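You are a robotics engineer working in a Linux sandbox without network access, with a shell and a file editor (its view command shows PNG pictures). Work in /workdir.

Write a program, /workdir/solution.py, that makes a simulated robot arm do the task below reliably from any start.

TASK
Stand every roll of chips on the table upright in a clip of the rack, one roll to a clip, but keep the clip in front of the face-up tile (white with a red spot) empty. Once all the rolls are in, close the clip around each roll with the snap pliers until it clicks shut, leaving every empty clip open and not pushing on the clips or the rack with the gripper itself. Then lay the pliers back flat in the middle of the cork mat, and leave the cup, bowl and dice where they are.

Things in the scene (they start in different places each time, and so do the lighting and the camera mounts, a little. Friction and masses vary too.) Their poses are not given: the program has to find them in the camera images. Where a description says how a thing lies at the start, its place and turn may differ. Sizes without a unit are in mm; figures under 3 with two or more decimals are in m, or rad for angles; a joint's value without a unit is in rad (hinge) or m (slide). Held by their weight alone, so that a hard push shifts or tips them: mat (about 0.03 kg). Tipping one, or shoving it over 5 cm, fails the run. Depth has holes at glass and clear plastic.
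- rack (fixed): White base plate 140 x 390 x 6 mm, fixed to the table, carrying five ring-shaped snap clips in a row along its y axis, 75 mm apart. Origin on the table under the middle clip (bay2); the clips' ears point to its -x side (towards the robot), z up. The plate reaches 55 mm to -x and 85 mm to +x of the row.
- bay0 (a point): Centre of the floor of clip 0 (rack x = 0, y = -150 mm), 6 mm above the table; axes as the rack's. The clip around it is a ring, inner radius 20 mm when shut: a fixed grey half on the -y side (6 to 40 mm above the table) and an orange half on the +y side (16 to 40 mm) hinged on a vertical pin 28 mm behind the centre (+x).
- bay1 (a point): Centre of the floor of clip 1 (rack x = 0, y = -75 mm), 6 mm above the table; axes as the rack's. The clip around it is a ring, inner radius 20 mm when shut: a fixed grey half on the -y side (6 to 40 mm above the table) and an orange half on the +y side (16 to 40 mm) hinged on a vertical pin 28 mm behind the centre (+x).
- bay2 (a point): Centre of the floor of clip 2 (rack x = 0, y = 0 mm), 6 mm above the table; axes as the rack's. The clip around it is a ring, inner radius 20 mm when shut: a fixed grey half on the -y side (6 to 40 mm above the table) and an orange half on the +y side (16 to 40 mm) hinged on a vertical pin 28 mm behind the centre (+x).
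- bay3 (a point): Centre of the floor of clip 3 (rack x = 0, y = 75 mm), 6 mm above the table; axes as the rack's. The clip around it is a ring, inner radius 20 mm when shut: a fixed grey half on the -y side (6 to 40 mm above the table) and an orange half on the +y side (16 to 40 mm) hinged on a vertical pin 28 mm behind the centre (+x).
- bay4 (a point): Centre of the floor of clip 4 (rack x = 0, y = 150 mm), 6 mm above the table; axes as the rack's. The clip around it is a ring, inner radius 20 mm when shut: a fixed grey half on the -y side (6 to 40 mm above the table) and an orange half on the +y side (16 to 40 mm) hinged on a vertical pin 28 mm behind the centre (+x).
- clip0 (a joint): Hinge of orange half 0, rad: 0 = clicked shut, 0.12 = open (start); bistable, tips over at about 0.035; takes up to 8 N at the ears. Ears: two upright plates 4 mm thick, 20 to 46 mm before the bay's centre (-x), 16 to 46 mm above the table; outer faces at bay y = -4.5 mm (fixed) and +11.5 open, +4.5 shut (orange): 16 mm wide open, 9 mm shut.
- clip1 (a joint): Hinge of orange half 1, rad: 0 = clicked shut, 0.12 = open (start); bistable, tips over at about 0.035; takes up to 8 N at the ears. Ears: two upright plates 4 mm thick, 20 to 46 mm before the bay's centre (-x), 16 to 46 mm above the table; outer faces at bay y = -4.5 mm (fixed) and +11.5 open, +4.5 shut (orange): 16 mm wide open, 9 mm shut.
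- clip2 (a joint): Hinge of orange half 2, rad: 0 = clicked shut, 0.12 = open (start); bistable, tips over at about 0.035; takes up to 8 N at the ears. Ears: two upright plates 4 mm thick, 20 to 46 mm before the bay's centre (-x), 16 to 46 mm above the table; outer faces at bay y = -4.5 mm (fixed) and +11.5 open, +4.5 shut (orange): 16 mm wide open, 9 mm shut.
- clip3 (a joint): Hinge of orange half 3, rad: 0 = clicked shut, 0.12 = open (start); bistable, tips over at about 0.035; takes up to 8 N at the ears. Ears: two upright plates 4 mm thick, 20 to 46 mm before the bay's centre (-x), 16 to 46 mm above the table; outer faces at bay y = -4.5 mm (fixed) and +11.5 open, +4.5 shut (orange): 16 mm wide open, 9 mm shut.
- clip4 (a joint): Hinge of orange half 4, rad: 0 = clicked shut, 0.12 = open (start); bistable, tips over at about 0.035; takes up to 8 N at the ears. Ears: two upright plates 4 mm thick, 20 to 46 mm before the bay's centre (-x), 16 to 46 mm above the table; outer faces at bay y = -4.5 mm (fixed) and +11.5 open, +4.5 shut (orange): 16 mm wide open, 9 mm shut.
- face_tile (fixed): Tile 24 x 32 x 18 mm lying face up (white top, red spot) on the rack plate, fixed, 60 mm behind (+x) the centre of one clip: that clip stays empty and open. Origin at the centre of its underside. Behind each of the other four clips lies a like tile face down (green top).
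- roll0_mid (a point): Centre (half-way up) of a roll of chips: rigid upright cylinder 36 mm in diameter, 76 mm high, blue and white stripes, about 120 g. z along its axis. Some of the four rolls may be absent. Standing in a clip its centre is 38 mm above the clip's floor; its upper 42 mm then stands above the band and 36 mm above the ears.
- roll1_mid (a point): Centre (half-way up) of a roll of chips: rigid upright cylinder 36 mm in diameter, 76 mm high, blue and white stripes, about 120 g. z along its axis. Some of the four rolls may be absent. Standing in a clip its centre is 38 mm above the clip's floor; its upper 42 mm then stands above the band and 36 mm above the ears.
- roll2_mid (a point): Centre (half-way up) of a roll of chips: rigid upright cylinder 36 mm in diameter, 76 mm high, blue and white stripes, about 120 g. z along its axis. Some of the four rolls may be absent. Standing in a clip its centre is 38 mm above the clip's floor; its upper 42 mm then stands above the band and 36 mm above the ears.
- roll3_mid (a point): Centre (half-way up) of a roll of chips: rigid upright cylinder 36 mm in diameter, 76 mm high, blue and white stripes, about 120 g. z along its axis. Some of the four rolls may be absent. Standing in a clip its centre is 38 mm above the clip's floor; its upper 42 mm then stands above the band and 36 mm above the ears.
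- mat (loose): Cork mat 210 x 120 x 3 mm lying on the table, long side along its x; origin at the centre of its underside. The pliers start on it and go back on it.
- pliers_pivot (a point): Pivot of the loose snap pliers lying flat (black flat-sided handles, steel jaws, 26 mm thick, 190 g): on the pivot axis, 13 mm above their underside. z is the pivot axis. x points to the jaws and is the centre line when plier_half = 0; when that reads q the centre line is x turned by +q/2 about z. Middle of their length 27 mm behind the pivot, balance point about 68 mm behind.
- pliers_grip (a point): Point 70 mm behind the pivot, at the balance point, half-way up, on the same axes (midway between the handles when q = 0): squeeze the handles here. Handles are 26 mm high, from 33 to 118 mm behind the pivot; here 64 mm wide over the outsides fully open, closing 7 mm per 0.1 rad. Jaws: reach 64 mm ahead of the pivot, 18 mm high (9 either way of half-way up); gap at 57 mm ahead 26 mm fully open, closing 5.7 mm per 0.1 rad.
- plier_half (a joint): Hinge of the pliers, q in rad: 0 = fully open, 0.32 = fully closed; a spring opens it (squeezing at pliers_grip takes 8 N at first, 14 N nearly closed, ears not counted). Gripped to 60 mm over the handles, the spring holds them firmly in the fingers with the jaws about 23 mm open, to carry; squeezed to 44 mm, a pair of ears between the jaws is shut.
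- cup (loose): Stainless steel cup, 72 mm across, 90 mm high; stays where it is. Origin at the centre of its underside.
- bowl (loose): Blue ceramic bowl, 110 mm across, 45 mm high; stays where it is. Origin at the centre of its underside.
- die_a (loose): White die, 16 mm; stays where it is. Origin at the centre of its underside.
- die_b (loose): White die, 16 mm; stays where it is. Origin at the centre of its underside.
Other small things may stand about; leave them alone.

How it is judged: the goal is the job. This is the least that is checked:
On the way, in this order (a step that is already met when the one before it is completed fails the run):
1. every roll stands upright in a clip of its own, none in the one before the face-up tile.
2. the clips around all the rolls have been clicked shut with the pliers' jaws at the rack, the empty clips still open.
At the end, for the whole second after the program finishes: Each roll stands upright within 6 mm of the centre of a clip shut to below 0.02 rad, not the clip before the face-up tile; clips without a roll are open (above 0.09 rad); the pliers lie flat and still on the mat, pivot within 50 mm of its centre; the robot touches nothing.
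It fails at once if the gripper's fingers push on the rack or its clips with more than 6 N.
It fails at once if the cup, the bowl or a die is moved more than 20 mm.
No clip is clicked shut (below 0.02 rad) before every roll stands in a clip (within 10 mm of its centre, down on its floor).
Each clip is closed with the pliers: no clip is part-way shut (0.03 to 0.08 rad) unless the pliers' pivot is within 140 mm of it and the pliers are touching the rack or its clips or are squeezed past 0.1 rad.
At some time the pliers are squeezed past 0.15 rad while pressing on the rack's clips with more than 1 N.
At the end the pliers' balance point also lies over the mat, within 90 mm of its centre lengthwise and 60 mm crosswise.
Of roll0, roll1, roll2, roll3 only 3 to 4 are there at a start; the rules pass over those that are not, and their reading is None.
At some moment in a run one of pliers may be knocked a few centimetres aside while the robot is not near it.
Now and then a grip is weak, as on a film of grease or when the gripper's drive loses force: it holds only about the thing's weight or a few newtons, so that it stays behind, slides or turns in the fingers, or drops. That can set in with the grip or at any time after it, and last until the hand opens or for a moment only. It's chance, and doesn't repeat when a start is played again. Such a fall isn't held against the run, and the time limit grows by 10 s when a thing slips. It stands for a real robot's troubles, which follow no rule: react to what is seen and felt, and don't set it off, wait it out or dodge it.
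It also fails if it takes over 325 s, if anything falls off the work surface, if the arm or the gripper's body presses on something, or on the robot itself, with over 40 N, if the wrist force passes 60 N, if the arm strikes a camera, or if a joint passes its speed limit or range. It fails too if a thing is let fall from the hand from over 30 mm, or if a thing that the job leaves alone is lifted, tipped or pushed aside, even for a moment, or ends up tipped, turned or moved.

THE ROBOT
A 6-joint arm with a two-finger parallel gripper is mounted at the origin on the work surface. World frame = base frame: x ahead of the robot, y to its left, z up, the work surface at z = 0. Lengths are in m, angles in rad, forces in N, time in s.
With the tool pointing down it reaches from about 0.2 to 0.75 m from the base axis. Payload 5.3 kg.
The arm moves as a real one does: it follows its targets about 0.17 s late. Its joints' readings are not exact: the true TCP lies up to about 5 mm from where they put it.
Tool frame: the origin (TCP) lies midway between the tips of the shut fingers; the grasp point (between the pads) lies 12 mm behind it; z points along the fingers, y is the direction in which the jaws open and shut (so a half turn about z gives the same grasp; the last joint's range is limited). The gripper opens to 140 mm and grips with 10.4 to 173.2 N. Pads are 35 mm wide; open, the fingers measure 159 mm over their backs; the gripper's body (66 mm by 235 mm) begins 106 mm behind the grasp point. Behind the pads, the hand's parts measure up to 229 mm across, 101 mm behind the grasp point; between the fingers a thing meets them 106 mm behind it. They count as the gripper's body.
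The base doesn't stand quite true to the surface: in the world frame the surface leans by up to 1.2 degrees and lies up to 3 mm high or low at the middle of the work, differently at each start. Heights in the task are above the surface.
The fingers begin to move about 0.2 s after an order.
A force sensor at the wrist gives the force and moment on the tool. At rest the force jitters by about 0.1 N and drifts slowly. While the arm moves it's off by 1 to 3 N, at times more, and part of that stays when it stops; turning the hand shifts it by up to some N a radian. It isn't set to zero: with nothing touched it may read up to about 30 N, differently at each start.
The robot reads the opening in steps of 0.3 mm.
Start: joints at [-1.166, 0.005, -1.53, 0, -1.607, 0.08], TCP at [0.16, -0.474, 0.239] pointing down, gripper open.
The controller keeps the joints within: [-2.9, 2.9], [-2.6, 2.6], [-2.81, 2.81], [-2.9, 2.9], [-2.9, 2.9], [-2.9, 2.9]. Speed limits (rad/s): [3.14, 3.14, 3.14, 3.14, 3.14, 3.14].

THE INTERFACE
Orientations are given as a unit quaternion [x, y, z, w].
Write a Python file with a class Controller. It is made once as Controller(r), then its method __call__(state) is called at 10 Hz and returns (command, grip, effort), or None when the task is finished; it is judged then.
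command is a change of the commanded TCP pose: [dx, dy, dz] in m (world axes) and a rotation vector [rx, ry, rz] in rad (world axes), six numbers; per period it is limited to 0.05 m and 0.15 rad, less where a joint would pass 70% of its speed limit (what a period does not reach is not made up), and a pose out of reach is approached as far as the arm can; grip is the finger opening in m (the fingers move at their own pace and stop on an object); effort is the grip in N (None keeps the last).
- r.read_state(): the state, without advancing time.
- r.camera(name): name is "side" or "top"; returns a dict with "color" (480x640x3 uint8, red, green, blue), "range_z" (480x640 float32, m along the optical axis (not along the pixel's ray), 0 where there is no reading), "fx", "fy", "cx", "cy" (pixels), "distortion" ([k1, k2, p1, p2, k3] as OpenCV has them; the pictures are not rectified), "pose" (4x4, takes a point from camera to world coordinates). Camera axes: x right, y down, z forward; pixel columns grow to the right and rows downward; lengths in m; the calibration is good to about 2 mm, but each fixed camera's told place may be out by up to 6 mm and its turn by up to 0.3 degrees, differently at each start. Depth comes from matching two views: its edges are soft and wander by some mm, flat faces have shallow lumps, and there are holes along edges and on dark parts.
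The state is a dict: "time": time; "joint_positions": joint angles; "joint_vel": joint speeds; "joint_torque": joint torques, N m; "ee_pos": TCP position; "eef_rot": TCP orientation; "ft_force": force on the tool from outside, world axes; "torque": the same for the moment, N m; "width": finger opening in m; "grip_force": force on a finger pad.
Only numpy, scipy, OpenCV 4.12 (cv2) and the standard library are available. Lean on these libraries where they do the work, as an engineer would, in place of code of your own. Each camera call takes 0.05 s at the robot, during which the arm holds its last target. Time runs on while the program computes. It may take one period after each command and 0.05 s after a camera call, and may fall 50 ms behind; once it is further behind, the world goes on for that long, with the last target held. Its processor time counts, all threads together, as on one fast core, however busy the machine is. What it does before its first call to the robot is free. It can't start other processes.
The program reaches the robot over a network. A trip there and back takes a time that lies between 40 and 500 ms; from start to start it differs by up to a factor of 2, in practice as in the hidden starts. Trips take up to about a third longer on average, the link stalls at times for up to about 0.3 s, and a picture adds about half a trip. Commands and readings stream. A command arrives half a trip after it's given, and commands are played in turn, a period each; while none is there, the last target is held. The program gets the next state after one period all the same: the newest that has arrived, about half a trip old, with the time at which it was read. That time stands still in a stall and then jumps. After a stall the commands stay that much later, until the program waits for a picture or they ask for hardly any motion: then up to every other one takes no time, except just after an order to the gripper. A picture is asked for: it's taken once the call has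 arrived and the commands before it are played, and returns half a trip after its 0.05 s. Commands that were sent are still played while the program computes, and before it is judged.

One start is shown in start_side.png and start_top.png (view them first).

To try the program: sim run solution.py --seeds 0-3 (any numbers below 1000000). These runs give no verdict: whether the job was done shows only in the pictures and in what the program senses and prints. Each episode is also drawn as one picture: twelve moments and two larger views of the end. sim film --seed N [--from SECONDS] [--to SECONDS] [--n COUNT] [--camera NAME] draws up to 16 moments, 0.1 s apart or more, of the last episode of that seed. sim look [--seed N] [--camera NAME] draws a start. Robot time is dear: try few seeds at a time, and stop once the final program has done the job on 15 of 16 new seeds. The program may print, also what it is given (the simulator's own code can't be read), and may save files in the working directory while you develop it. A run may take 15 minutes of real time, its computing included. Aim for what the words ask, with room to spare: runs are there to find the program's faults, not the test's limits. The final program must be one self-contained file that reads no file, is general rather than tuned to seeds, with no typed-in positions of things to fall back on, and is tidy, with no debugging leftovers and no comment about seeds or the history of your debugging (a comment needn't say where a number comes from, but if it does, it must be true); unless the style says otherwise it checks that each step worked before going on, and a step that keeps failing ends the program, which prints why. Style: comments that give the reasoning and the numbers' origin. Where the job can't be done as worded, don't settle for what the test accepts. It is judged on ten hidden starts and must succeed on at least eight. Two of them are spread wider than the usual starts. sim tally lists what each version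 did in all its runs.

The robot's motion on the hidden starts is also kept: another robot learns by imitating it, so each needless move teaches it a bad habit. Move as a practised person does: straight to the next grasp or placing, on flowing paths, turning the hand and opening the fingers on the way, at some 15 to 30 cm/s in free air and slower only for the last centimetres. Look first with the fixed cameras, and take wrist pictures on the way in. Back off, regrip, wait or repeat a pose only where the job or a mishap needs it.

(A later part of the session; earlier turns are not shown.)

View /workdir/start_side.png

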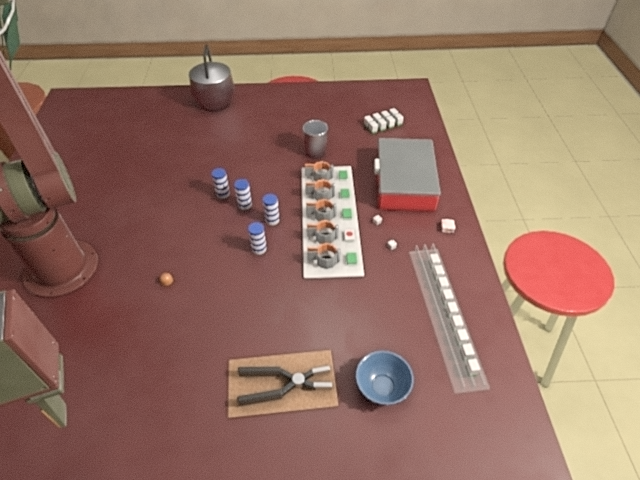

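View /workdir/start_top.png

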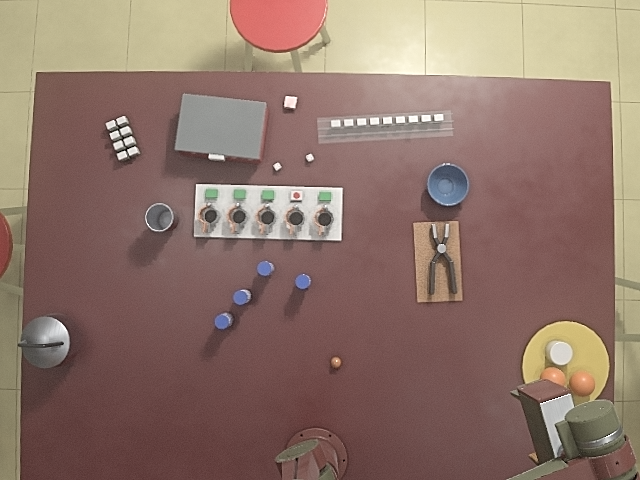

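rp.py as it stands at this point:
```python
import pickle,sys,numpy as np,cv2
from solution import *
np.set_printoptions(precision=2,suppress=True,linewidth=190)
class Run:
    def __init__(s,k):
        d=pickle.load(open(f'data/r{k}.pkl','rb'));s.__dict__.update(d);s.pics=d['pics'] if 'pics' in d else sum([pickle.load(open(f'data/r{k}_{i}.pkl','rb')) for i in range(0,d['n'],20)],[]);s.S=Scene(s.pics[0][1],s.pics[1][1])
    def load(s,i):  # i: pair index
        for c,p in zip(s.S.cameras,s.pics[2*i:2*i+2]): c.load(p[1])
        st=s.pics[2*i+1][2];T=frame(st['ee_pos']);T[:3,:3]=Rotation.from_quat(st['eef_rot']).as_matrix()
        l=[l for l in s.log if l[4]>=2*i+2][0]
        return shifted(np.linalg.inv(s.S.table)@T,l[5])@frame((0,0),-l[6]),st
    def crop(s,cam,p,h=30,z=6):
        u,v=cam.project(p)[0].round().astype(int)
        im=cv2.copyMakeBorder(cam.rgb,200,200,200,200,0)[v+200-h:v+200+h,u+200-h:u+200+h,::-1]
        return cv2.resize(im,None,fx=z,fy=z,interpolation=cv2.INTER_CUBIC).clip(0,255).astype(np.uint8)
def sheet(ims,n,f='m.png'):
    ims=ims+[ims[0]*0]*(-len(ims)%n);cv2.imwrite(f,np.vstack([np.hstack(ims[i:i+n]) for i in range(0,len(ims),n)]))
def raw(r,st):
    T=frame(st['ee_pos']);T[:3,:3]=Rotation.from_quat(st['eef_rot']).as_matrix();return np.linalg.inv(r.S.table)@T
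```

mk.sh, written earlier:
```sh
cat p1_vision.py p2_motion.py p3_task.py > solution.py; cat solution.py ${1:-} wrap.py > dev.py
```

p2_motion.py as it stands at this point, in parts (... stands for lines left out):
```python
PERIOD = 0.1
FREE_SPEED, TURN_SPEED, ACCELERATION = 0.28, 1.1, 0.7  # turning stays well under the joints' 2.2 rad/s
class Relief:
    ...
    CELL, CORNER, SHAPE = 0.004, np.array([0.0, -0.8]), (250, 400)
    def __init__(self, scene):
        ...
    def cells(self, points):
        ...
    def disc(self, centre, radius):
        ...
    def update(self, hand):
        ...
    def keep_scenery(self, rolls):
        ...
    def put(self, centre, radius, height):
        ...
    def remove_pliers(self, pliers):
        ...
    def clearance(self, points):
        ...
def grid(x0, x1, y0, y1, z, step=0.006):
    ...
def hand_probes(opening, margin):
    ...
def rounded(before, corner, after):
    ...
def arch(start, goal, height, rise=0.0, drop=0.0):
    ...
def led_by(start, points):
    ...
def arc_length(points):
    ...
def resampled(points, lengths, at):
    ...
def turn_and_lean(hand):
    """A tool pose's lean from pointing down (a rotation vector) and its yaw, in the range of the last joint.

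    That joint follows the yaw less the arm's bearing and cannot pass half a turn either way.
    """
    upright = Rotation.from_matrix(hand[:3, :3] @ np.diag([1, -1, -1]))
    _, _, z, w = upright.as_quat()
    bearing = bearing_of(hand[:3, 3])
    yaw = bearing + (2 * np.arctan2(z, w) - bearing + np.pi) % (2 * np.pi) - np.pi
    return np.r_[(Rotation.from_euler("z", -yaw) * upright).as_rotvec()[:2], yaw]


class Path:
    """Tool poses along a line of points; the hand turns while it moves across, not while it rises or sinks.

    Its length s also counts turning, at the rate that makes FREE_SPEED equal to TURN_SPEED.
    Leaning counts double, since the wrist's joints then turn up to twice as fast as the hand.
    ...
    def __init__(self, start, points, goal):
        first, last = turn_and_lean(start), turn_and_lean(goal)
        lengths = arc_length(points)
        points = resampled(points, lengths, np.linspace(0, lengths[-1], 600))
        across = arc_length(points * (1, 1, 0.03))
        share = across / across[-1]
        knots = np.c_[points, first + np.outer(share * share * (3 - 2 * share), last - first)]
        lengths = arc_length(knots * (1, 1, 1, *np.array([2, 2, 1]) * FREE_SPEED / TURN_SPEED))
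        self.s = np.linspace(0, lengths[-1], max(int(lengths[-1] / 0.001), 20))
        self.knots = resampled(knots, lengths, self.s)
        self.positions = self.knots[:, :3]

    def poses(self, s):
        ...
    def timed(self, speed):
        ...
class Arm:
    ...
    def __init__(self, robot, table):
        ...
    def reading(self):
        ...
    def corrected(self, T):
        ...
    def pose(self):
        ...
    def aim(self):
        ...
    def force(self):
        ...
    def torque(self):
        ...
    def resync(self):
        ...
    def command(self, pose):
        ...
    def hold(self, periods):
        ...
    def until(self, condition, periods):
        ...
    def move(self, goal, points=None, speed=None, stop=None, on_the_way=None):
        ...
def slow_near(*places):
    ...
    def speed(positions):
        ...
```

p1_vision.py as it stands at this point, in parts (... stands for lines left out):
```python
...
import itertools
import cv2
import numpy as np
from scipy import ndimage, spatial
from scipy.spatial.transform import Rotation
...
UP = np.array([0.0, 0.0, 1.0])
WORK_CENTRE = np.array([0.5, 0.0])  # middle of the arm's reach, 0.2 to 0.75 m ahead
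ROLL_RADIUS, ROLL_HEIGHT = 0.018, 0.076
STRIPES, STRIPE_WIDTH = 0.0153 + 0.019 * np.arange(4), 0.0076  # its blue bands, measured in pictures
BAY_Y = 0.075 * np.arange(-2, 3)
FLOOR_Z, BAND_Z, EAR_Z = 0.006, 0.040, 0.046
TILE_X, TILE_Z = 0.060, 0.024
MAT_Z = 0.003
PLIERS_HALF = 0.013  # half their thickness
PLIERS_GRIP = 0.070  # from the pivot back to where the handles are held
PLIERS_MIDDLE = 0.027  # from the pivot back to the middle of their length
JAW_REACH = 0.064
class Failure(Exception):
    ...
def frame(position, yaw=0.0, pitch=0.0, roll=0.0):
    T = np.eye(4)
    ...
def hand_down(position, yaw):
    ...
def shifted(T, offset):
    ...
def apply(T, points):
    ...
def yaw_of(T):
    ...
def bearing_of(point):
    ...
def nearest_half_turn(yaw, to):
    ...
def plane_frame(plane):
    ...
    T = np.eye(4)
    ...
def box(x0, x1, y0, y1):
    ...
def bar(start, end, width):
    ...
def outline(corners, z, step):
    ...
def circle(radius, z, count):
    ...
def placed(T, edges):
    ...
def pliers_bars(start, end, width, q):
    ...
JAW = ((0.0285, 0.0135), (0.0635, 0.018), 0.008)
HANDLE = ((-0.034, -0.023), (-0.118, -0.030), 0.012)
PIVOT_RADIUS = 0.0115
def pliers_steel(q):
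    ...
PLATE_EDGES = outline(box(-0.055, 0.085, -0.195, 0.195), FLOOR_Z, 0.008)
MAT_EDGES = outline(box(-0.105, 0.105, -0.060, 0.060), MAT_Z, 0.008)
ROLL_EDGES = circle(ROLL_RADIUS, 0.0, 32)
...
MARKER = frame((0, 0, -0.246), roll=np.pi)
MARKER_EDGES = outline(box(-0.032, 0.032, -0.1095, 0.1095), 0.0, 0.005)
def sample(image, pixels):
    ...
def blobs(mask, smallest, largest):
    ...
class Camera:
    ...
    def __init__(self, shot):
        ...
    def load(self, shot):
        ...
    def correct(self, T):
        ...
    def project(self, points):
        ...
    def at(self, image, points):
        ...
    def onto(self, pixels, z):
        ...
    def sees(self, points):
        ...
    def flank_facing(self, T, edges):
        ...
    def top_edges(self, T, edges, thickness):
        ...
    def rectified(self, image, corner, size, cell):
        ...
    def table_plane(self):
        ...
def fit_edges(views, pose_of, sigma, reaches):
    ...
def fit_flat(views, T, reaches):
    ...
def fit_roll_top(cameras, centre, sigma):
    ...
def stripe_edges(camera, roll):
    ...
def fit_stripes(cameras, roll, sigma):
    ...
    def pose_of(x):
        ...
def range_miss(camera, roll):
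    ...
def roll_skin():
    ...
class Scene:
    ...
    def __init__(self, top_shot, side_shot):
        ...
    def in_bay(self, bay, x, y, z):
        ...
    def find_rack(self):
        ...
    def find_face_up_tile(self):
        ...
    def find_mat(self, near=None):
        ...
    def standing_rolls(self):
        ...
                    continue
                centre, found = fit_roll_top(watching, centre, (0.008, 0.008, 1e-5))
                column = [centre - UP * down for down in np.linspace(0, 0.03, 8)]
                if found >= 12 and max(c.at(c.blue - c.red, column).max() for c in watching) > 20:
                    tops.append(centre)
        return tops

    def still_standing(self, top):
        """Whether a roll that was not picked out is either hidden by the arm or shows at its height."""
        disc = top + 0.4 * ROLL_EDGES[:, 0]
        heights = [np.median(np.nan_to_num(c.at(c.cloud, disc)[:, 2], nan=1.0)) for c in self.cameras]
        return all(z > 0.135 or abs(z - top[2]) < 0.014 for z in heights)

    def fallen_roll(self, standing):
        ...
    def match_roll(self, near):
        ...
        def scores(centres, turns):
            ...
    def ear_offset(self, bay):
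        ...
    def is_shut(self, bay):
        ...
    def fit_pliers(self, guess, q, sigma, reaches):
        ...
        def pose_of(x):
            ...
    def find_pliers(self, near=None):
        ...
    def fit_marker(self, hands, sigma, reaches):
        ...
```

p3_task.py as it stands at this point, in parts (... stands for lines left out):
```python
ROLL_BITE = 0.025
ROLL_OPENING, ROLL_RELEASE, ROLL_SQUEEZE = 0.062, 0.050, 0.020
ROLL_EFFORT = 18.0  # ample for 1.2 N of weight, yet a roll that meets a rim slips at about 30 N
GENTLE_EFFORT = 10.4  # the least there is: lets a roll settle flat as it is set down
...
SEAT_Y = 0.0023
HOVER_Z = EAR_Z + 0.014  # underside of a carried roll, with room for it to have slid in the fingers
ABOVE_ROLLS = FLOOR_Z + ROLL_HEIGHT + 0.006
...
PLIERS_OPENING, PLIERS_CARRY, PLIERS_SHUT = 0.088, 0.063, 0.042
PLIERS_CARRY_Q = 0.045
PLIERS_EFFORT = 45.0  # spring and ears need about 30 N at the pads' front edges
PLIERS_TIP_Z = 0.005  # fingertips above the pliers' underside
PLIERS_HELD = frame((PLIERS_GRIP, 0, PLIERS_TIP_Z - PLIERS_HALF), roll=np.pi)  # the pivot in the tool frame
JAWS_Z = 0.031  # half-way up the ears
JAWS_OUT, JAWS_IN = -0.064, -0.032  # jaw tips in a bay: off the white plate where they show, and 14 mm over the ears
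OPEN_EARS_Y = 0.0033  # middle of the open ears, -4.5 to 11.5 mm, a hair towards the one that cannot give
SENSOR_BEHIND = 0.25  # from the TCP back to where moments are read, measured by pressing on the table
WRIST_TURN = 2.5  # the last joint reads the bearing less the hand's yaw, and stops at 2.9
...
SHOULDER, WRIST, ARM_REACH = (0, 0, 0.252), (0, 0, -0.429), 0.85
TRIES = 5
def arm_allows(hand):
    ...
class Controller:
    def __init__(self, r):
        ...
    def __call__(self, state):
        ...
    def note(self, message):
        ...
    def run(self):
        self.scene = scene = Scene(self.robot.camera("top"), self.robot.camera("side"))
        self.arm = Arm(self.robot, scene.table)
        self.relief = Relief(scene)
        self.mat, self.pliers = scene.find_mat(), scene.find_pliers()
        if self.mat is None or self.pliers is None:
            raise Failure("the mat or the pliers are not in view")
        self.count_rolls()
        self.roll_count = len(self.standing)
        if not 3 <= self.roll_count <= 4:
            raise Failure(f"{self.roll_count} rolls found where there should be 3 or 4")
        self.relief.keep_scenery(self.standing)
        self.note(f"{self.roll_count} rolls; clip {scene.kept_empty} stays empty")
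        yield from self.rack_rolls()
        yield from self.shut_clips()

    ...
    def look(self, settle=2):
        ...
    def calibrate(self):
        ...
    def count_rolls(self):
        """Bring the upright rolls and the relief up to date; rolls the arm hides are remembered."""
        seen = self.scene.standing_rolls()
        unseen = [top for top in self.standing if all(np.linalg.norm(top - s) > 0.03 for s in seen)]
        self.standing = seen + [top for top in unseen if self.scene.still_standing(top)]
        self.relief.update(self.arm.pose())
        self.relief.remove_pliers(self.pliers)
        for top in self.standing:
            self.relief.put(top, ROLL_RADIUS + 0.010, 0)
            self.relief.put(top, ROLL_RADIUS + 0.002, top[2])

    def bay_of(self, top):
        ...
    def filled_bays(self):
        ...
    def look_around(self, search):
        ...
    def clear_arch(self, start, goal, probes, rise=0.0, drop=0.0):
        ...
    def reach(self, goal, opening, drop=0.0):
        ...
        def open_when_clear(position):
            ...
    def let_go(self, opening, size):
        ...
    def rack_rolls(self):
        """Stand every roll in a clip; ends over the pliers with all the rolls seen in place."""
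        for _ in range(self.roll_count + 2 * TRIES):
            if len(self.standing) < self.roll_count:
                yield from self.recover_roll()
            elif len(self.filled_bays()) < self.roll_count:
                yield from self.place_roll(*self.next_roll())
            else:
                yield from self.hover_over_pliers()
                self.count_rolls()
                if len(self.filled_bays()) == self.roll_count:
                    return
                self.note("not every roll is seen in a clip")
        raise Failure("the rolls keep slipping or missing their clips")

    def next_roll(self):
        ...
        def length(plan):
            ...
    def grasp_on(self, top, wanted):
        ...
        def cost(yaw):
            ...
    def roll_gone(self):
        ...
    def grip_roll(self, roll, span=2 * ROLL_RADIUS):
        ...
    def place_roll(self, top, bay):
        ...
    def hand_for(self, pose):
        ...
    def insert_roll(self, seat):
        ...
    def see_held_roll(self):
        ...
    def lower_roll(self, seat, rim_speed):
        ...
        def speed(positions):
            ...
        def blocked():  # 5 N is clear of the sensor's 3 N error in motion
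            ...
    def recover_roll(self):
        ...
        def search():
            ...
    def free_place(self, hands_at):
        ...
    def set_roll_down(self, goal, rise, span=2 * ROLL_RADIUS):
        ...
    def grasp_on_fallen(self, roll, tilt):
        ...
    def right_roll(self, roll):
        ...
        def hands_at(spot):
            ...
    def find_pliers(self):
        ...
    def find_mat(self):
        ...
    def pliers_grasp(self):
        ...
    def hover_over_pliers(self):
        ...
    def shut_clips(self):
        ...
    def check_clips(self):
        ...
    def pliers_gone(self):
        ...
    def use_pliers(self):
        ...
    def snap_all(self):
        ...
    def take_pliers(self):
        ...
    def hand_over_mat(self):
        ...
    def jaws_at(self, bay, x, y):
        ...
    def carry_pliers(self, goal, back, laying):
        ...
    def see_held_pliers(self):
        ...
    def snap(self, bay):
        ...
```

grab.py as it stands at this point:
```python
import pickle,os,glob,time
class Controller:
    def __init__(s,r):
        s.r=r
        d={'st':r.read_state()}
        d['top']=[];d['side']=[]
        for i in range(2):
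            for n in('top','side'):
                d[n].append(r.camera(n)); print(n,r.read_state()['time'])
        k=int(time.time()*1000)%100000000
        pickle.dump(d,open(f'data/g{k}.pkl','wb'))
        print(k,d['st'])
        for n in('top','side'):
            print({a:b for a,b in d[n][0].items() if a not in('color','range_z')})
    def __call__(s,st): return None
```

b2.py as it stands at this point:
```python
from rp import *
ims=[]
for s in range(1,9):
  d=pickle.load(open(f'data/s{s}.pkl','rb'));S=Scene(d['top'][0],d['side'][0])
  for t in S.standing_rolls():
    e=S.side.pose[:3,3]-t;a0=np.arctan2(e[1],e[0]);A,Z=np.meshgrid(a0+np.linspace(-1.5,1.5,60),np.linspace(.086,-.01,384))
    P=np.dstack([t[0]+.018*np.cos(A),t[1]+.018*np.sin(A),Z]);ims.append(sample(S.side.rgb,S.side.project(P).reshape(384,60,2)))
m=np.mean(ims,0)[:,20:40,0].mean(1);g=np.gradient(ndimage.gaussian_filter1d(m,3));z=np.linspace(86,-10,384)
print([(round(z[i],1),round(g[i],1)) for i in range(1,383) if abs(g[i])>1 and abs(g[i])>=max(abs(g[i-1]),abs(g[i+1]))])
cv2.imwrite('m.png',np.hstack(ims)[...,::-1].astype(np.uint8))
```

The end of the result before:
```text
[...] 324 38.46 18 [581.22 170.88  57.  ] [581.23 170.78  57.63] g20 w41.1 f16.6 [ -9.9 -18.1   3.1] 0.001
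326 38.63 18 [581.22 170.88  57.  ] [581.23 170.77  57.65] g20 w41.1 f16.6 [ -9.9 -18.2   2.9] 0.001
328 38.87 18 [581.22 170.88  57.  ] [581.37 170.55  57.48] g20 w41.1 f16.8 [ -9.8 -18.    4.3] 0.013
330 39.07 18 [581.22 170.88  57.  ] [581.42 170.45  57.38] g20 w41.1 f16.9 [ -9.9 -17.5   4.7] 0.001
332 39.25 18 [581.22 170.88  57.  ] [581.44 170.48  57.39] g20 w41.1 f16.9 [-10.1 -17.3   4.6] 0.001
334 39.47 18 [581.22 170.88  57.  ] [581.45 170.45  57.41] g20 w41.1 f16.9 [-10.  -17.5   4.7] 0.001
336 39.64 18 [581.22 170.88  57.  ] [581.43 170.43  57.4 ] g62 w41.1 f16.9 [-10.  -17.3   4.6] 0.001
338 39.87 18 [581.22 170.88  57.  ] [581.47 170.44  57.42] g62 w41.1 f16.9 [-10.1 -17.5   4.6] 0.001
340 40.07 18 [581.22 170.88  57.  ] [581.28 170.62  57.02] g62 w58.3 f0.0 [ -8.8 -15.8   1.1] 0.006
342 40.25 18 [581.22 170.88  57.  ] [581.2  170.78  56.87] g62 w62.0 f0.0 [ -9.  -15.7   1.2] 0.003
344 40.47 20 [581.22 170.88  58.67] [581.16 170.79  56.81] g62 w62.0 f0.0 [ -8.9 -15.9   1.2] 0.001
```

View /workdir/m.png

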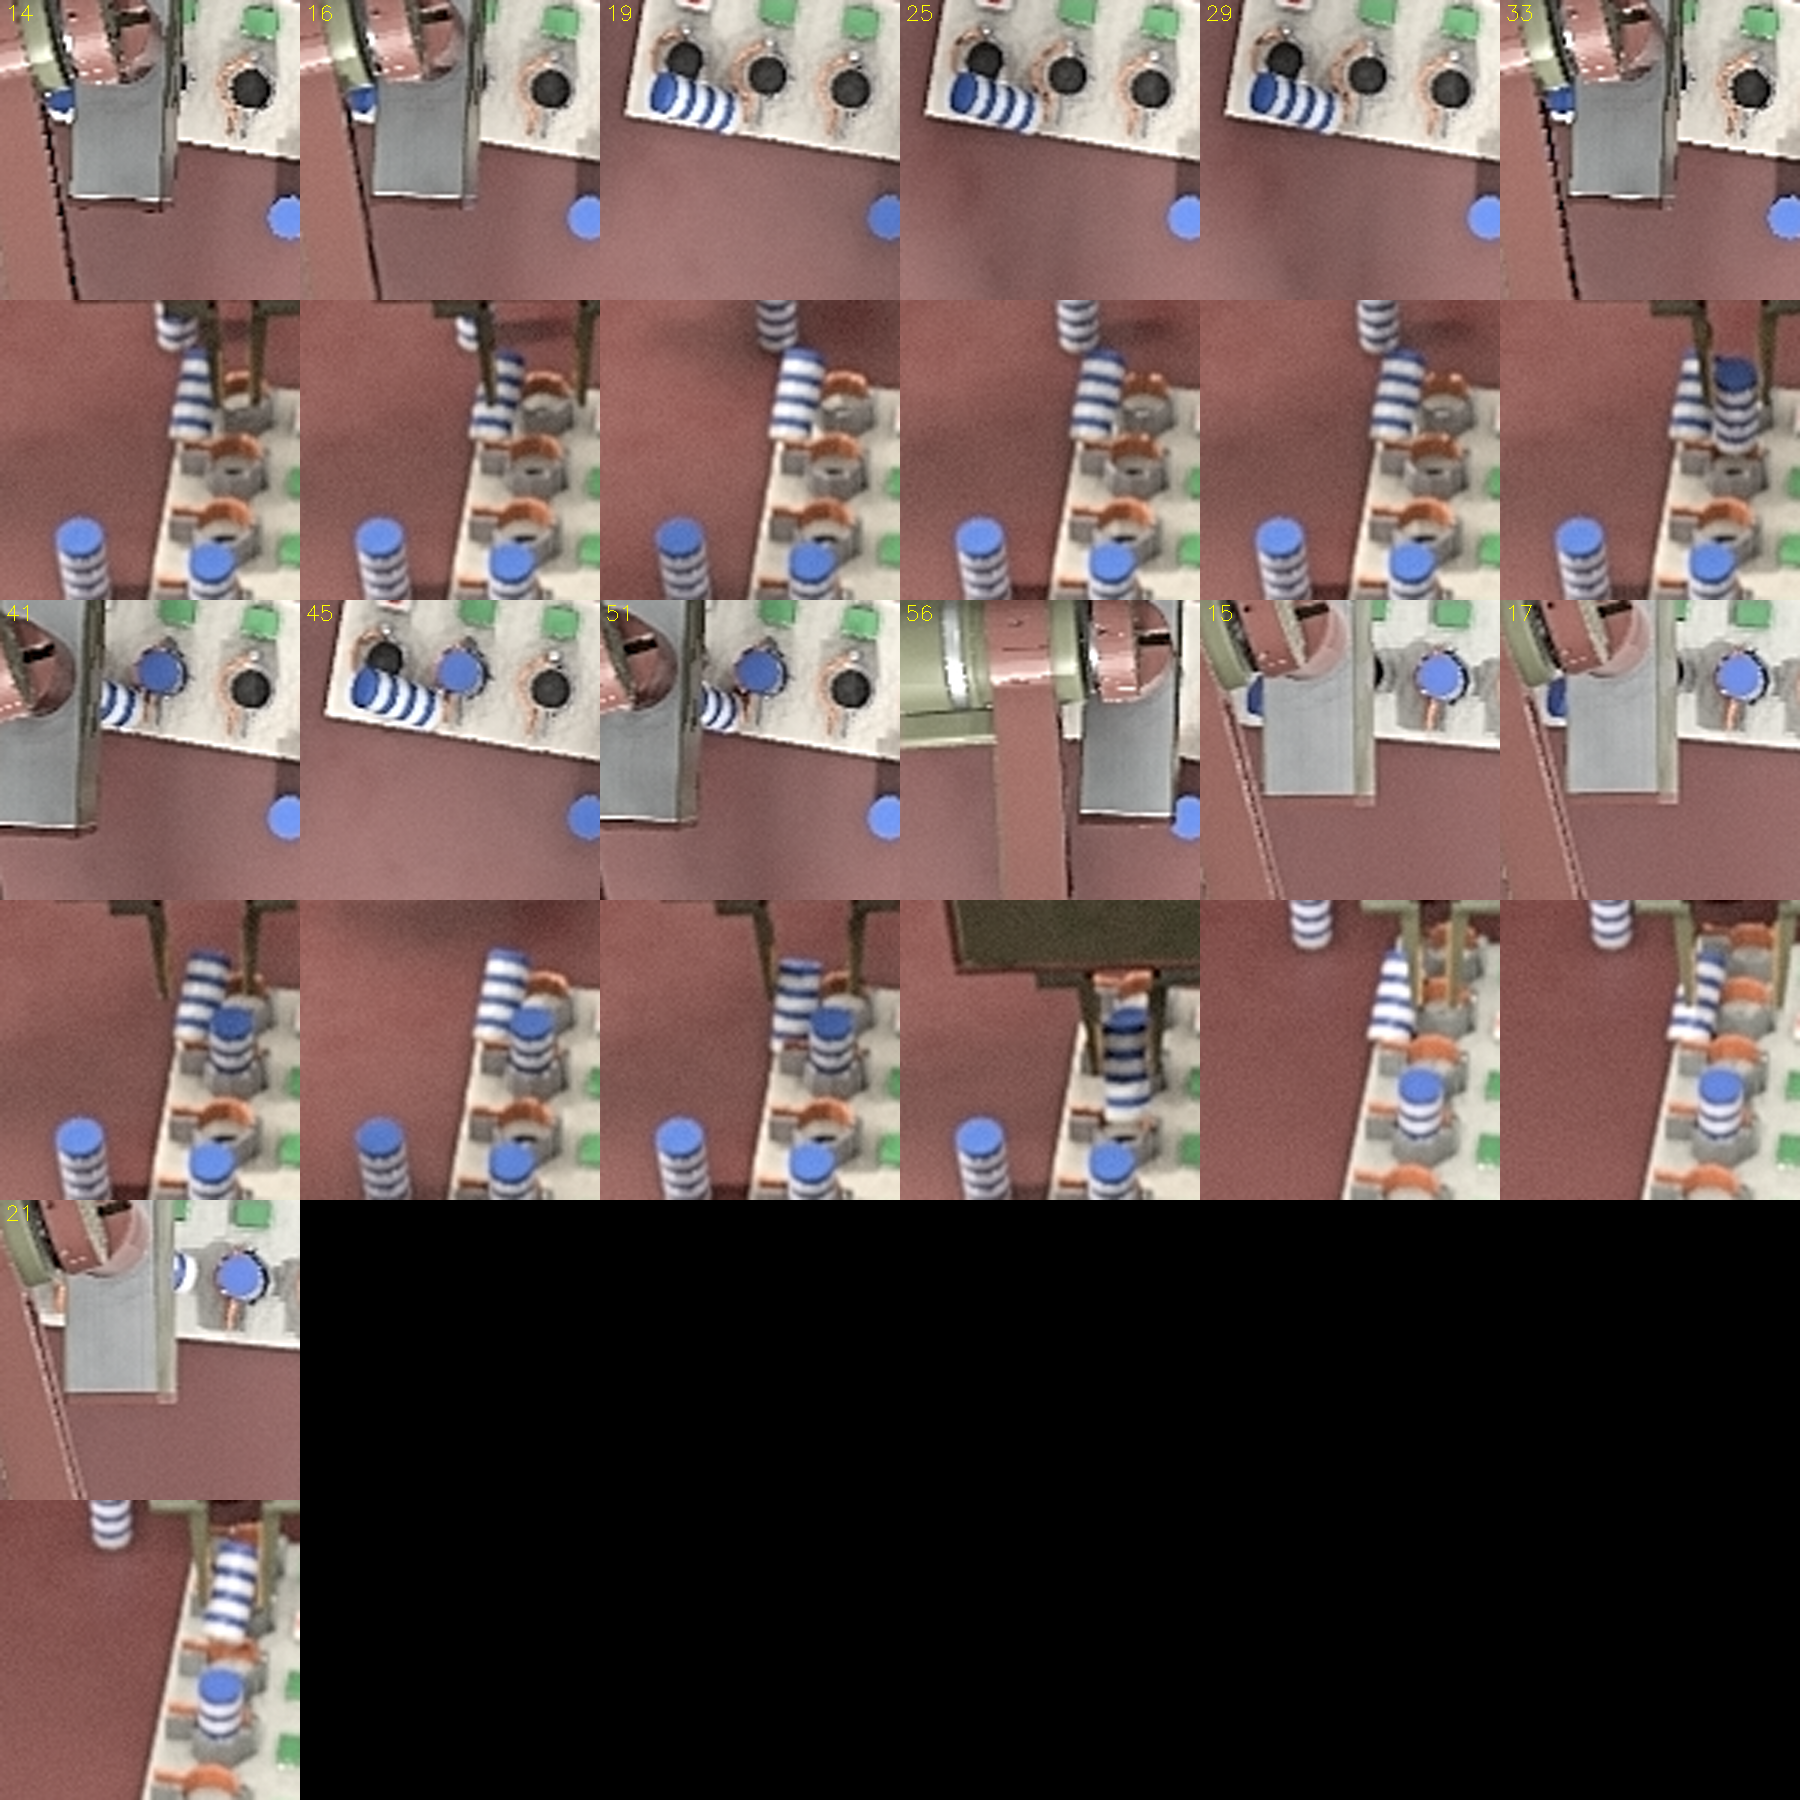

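```bash
cd /workdir; python3 - <<'E'
s=open('p2_motion.py').read()
s=s.replace("        lengths = arc_length(knots * (1, 1, 1, *np.array([2, 2, 1]) * FREE_SPEED / TURN_SPEED))","""        lean = max(np.linalg.norm(first[:2]), np.linalg.norm(last[:2]))
        lengths = arc_length(knots * (1, 1, 1, *np.array([2, 2, 1 + 1.5 * lean]) * FREE_SPEED / TURN_SPEED))""")
s=s.replace("Leaning counts double, since the wrist's joints then turn up to twice as fast as the hand.","Leaning, and turning while it leans, count about double: the wrist's joints then outrun the hand.")
open('p2_motion.py','w').write(s)
s=open('p1_vision.py').read()
s=s.replace('''    def still_standing(''','''    def is_upright(self, top):
        """Whether the stripes bear out a roll standing here: the high end of a leaning one looks alike from above."""
        roll, quality = fit_stripes([self.side], frame(top - UP * ROLL_HEIGHT), (0.002, 0.002, 0.001, 0.05, 0.05))
        return quality > 0.6 and roll[2, 2] > np.cos(0.07)

    def still_standing(''')
open('p1_vision.py','w').write(s)
s=open('p3_task.py').read()
s=s.replace('''        seen = self.scene.standing_rolls()
''','''        seen = self.scene.standing_rolls()
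        if self.roll_count:  # all stand at the start; one that turns up in a new place may have fallen there
            seen = [top for top in seen if self.bay_of(top) is not None or self.scene.is_upright(top)
                    or any(np.linalg.norm(top - known) < 0.004 for known in self.standing)]
''')
s=s.replace('''        self.relief.update(self.arm.pose())
        self.relief.remove_pliers(self.pliers)
        for top''','''        self.roll_count = max(self.roll_count, len(self.standing))
        if not 3 <= self.roll_count <= 4:
            raise Failure(f"{self.roll_count} rolls found where there should be 3 or 4")
        self.relief.update(self.arm.pose())
        self.relief.remove_pliers(self.pliers)
        for top''')
s=s.replace('''        self.roll_count = len(self.standing)
        if not 3 <= self.roll_count <= 4:
            raise Failure(f"{self.roll_count} rolls found where there should be 3 or 4")
        self.relief.keep''','''        self.relief.keep''')
s=s.replace("range(self.roll_count + 2 * TRIES):","range(self.roll_count + 4 * TRIES):  # a fallen roll takes up to four more steps")
open('p3_task.py','w').write(s)
E
sh mk.sh; cat > grab.py <<'E'
import pickle
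class Controller:
    def __init__(s,r):
        d={n:[r.camera(n)] for n in('top','side')};d['st']=r.read_state()
        k=f"{d['top'][0]['pose'][0,3]*1e6:.0f}";pickle.dump(d,open(f'data/g{k}.pkl','wb'));print('K',k)
    def __call__(s,st): return None
E
sim run grab.py --seeds 20-59 | grep -E "^seed|K " | paste - - | awk '{print $2,$NF}' | tr -d : > keys.txt; while read s k; do mv data/g$k.pkl data/s$s.pkl; done < keys.txt
cat > c1.py <<'E'
from rp import *
class Rb:
    def __init__(s,d): s.d=d
    def camera(s,n): return s.d[n][0]
    def read_state(s): return s.d['st']
ims=[]
for s in range(20,60):
    d=pickle.load(open(f'data/s{s}.pkl','rb'));C=Controller(Rb(d));C.note=lambda m:None
    o=C(d['st'])
    if o is None: print(s,'FAIL');continue
    S=C.scene;dis=[];up=[]
    for t in C.standing:
        T,q=fit_stripes([S.side],frame(t[:2]),(.005,.005,1e-5,1e-5,1e-5));dis.append((T[:2,3]-fit_roll_top([S.top],t,(.003,.003,1e-5))[0][:2])*1000);up.append(int(S.is_upright(t)))
    q=S.fit_pliers(C.pliers,0,(.01,.01,.002,.05,.02),(1.5,))[1]
    print(s,C.roll_count,S.kept_empty,S.rack[:2,3],'%.2f'%yaw_of(S.rack),'pl',C.pliers[:2,3],'%.2f'%yaw_of(C.pliers),q,'dis',np.abs(dis).max(0),up,np.round(np.array(S.open_ears)*1000,1))
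    im=d['top'][0]['color'][...,::-1].copy()
    for t in C.standing: cv2.circle(im,S.top.project(t)[0].astype(int),12,(0,255,0),2)
    cv2.circle(im,S.top.project(S.in_bay(S.kept_empty,0,0,.02))[0].astype(int),9,(0,0,255),2)
    cv2.polylines(im,[S.top.project(apply(C.mat,np.c_[box(-.105,.105,-.06,.06),np.zeros(4)])).astype(int)],1,(255,0,0),2)
    cv2.line(im,*S.top.project(apply(C.pliers,[(0,0,0),(-.07,0,0)])).astype(int),(0,255,255),2)
    ims.append(cv2.resize(im[140:380,110:530],None,fx=.75,fy=.75,interpolation=cv2.INTER_AREA))
sheet(ims,6)
E
python3 c1.py
```

View /workdir/m.png

```text
20 3 1 [0.59 0.15] 0.51 pl [ 0.48 -0.36] -0.23 [0.99 0.96] dis [0.18 1.14] [1, 1] [11.1 10.9 10.1  9.6  9.5]
21 4 0 [0.65 0.  ] -0.09 pl [ 0.43 -0.35] 0.03 [0.89 0.83] dis [1.55 0.65] [1, 1, 1] [10.8 10.2 10.   9.5  9.3]
22 3 2 [0.63 0.02] 0.20 pl [ 0.59 -0.4 ] -0.17 [0.99 0.83] dis [0.25 0.63] [1, 1] [10.7 10.4 10.   9.9  9.3]
23 3 3 [0.61 0.13] 0.08 pl [ 0.57 -0.31] -0.67 [0.92 0.81] dis [0.26 1.68] [1, 1] [10.7 10.7 10.3  9.9  9.7]
24 4 1 [0.63 0.02] -0.08 pl [ 0.44 -0.33] -0.61 [0.94 0.91] dis [0.74 1.38] [1, 1, 1] [10.5 10.2 10.2 10.1  9.9]
25 3 2 [0.61 0.  ] 0.27 pl [ 0.46 -0.42] -0.73 [0.78 0.8 ] dis [1.24 0.54] [1, 1] [10.7 10.5 10.4 10.4  9.9]
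26 3 4 [0.56 0.11] 0.57 pl [ 0.43 -0.34] 0.02 [0.99 0.96] dis [1.5  0.46] [1, 1] [10.5 10.3 10.2  9.9  9.7]
27 4 1 [0.61 0.06] -0.07 pl [ 0.41 -0.27] -0.08 [0.92 0.89] dis [0.68 0.61] [1, 1, 1] [10.9 10.6 10.3 10.   9.3]
28 3 1 [0.61 0.12] 0.19 pl [ 0.46 -0.28] 0.25 [1.   0.93] dis [1.17 1.51] [1, 1] [10.8 10.6 10.4 10.1 10. ]
29 3 1 [0.6 0. ] 0.23 pl [ 0.39 -0.37] -0.89 [1.  0.7] dis [0.52 0.57] [1, 1] [10.5 10.4  9.9  9.9  9.5]
30 4 2 [0.61 0.14] 0.20 pl [ 0.46 -0.39] -0.62 [1.   0.77] dis [0.42 2.3 ] [1, 1, 1] [11.  10.9 10.3 10.2  9.1]
31 4 0 [0.61 0.05] 0.28 pl [ 0.49 -0.2 ] -0.16 [0.97 0.98] dis [0.41 1.03] [1, 1, 1] [10.8 10.5 10.2  9.9  9.3]
32 4 4 [0.57 0.04] -0.24 pl [ 0.51 -0.27] 0.14 [1.  0.8] dis [0.51 0.46] [1, 1, 1] [10.4 10.4 10.   9.3  9.1]
33 3 3 [0.59 0.1 ] -0.23 pl [ 0.53 -0.22] -0.40 [0.99 0.89] dis [0.77 0.74] [1, 1] [10.7 10.5 10.   9.7  9.3]
34 3 0 [0.61 0.04] 0.17 pl [ 0.42 -0.28] -0.00 [0.92 0.91] dis [0.39 0.69] [1, 1] [11.  10.7 10.3 10.2  9.4]
35 3 1 [0.59 0.06] -0.01 pl [ 0.36 -0.36] -1.03 [1. 1.] dis [0.48 0.39] [1, 1] [10.3 10.1 10.2  9.6  9.4]
36 3 0 [0.61 0.14] 0.25 pl [ 0.41 -0.38] -0.79 [0.96 0.81] dis [0.6  0.24] [1, 1] [11.2 10.7 10.2  9.4  8.8]
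37 3 4 [0.6  0.11] 0.36 pl [ 0.5  -0.21] -0.30 [0.97 1.  ] dis [0.91 0.95] [1, 1] [10.9 10.6 10.6 10.2  9.6]
38 3 0 [0.63 0.03] 0.09 pl [ 0.47 -0.26] -0.31 [0.92 0.91] dis [1.01 1.1 ] [1, 1] [10.6 10.6 10.3 10.2  9.4]
39 4 2 [0.62 0.1 ] 0.10 pl [ 0.48 -0.4 ] -0.40 [1.   0.58] dis [0.33 1.03] [1, 1, 1] [11.  10.6 10.7  9.9  9.9]
40 3 1 [0.59 0.02] -0.40 pl [ 0.49 -0.33] -0.94 [0.93 0.86] dis [0.18 0.72] [1, 1] [10.6 10.4 10.1  9.5  9.2]
41 4 1 [0.62 0.11] -0.10 pl [ 0.46 -0.25] 0.05 [0.94 0.93] dis [0.32 0.95] [1, 1, 1] [10.7 10.7 10.3 10.5 10.3]
42 3 1 [ 0.66 -0.05] -0.17 pl [ 0.4 -0.4] -0.36 [0.69 0.62] dis [1.45 2.05] [1, 1] [10.8 10.5 10.5 10.2  9.7]
43 3 2 [0.6  0.13] 0.34 pl [ 0.48 -0.3 ] -0.38 [0.99 0.79] dis [1.38 0.83] [1, 1] [10.4 10.5 10.4 10.8 10. ]
44 3 2 [0.56 0.05] 0.52 pl [ 0.42 -0.39] -0.61 [0.97 0.85] dis [0.81 0.49] [1, 1] [10.6 10.2 10.   9.5  9.5]
45 3 1 [0.6  0.15] 0.51 pl [ 0.46 -0.31] -0.67 [0.86 0.85] dis [1.17 0.16] [1, 1] [10.7 10.5 10.1 10.   9.7]
46 4 4 [0.64 0.03] 0.19 pl [ 0.41 -0.41] -0.12 [0.79 0.6 ] dis [1.32 0.79] [1, 1, 1] [10.4 10.5  9.8 10.  10.2]
47 4 2 [0.61 0.17] 0.38 pl [ 0.4  -0.37] -0.38 [0.96 0.81] dis [0.28 0.67] [1, 1, 1] [10.7 10.5 10.2  9.9  9.7]
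48 3 1 [0.61 0.09] -0.12 pl [ 0.56 -0.4 ] -0.26 [0.97 0.98] dis [0.4  0.45] [1, 1] [10.6 10.5 10.4 10.   9.8]
49 3 2 [ 0.61 -0.05] -0.31 pl [ 0.46 -0.31] -0.42 [0.93 0.88] dis [0.04 0.73] [1, 1] [10.8 10.4 10.1 10.   9.6]
50 3 1 [0.64 0.04] 0.18 pl [ 0.58 -0.35] -0.45 [1.   0.97] dis [0.55 0.81] [1, 1] [10.5 10.6 10.3 10.2 10. ]
51 4 1 [ 0.63 -0.03] -0.14 pl [ 0.56 -0.32] -0.27 [0.97 0.89] dis [1.04 0.53] [1, 1, 1] [11.2 10.5 10.2  9.8  9.7]
52 3 0 [ 0.62 -0.07] -0.12 pl [ 0.37 -0.34] -0.44 [0.99 0.82] dis [1.4  0.48] [1, 1] [11.3 11.  10.4 10.2  9.7]
53 4 0 [ 0.58 -0.05] -0.10 pl [ 0.54 -0.38] 0.03 [1.   0.85] dis [0.29 1.44] [1, 1, 1] [10.8 10.5 10.4 10.3  9.9]
54 4 2 [0.59 0.  ] -0.37 pl [ 0.54 -0.34] -0.18 [1.   0.89] dis [1.2 0.5] [1, 1, 1] [10.2 10.3  9.9  9.6  9.3]
55 3 2 [0.61 0.16] 0.20 pl [ 0.54 -0.29] -0.06 [0.97 0.76] dis [2.3  0.21] [1, 1] [10.8 10.4 10.   9.8  9.6]
56 3 3 [0.64 0.01] 0.09 pl [ 0.46 -0.24] -0.43 [1.   0.93] dis [0.45 0.81] [1, 1] [10.5  9.9 10.2  9.2  9.6]
57 4 0 [0.62 0.04] -0.21 pl [ 0.59 -0.4 ] -0.62 [1.   0.58] dis [0.61 1.04] [1, 1, 1] [10.7 10.5  9.9  9.4  9.3]
58 3 0 [0.59 0.06] 0.31 pl [ 0.46 -0.36] -0.30 [1.   0.98] dis [0.31 0.18] [1, 1] [10.8 10.5  9.9  9.6  9.1]
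59 4 4 [0.58 0.08] -0.08 pl [ 0.43 -0.39] -0.21 [0.97 0.81] dis [0.84 0.59] [1, 1, 1] [10.8 10.4 10.4  9.8  9.3]
```

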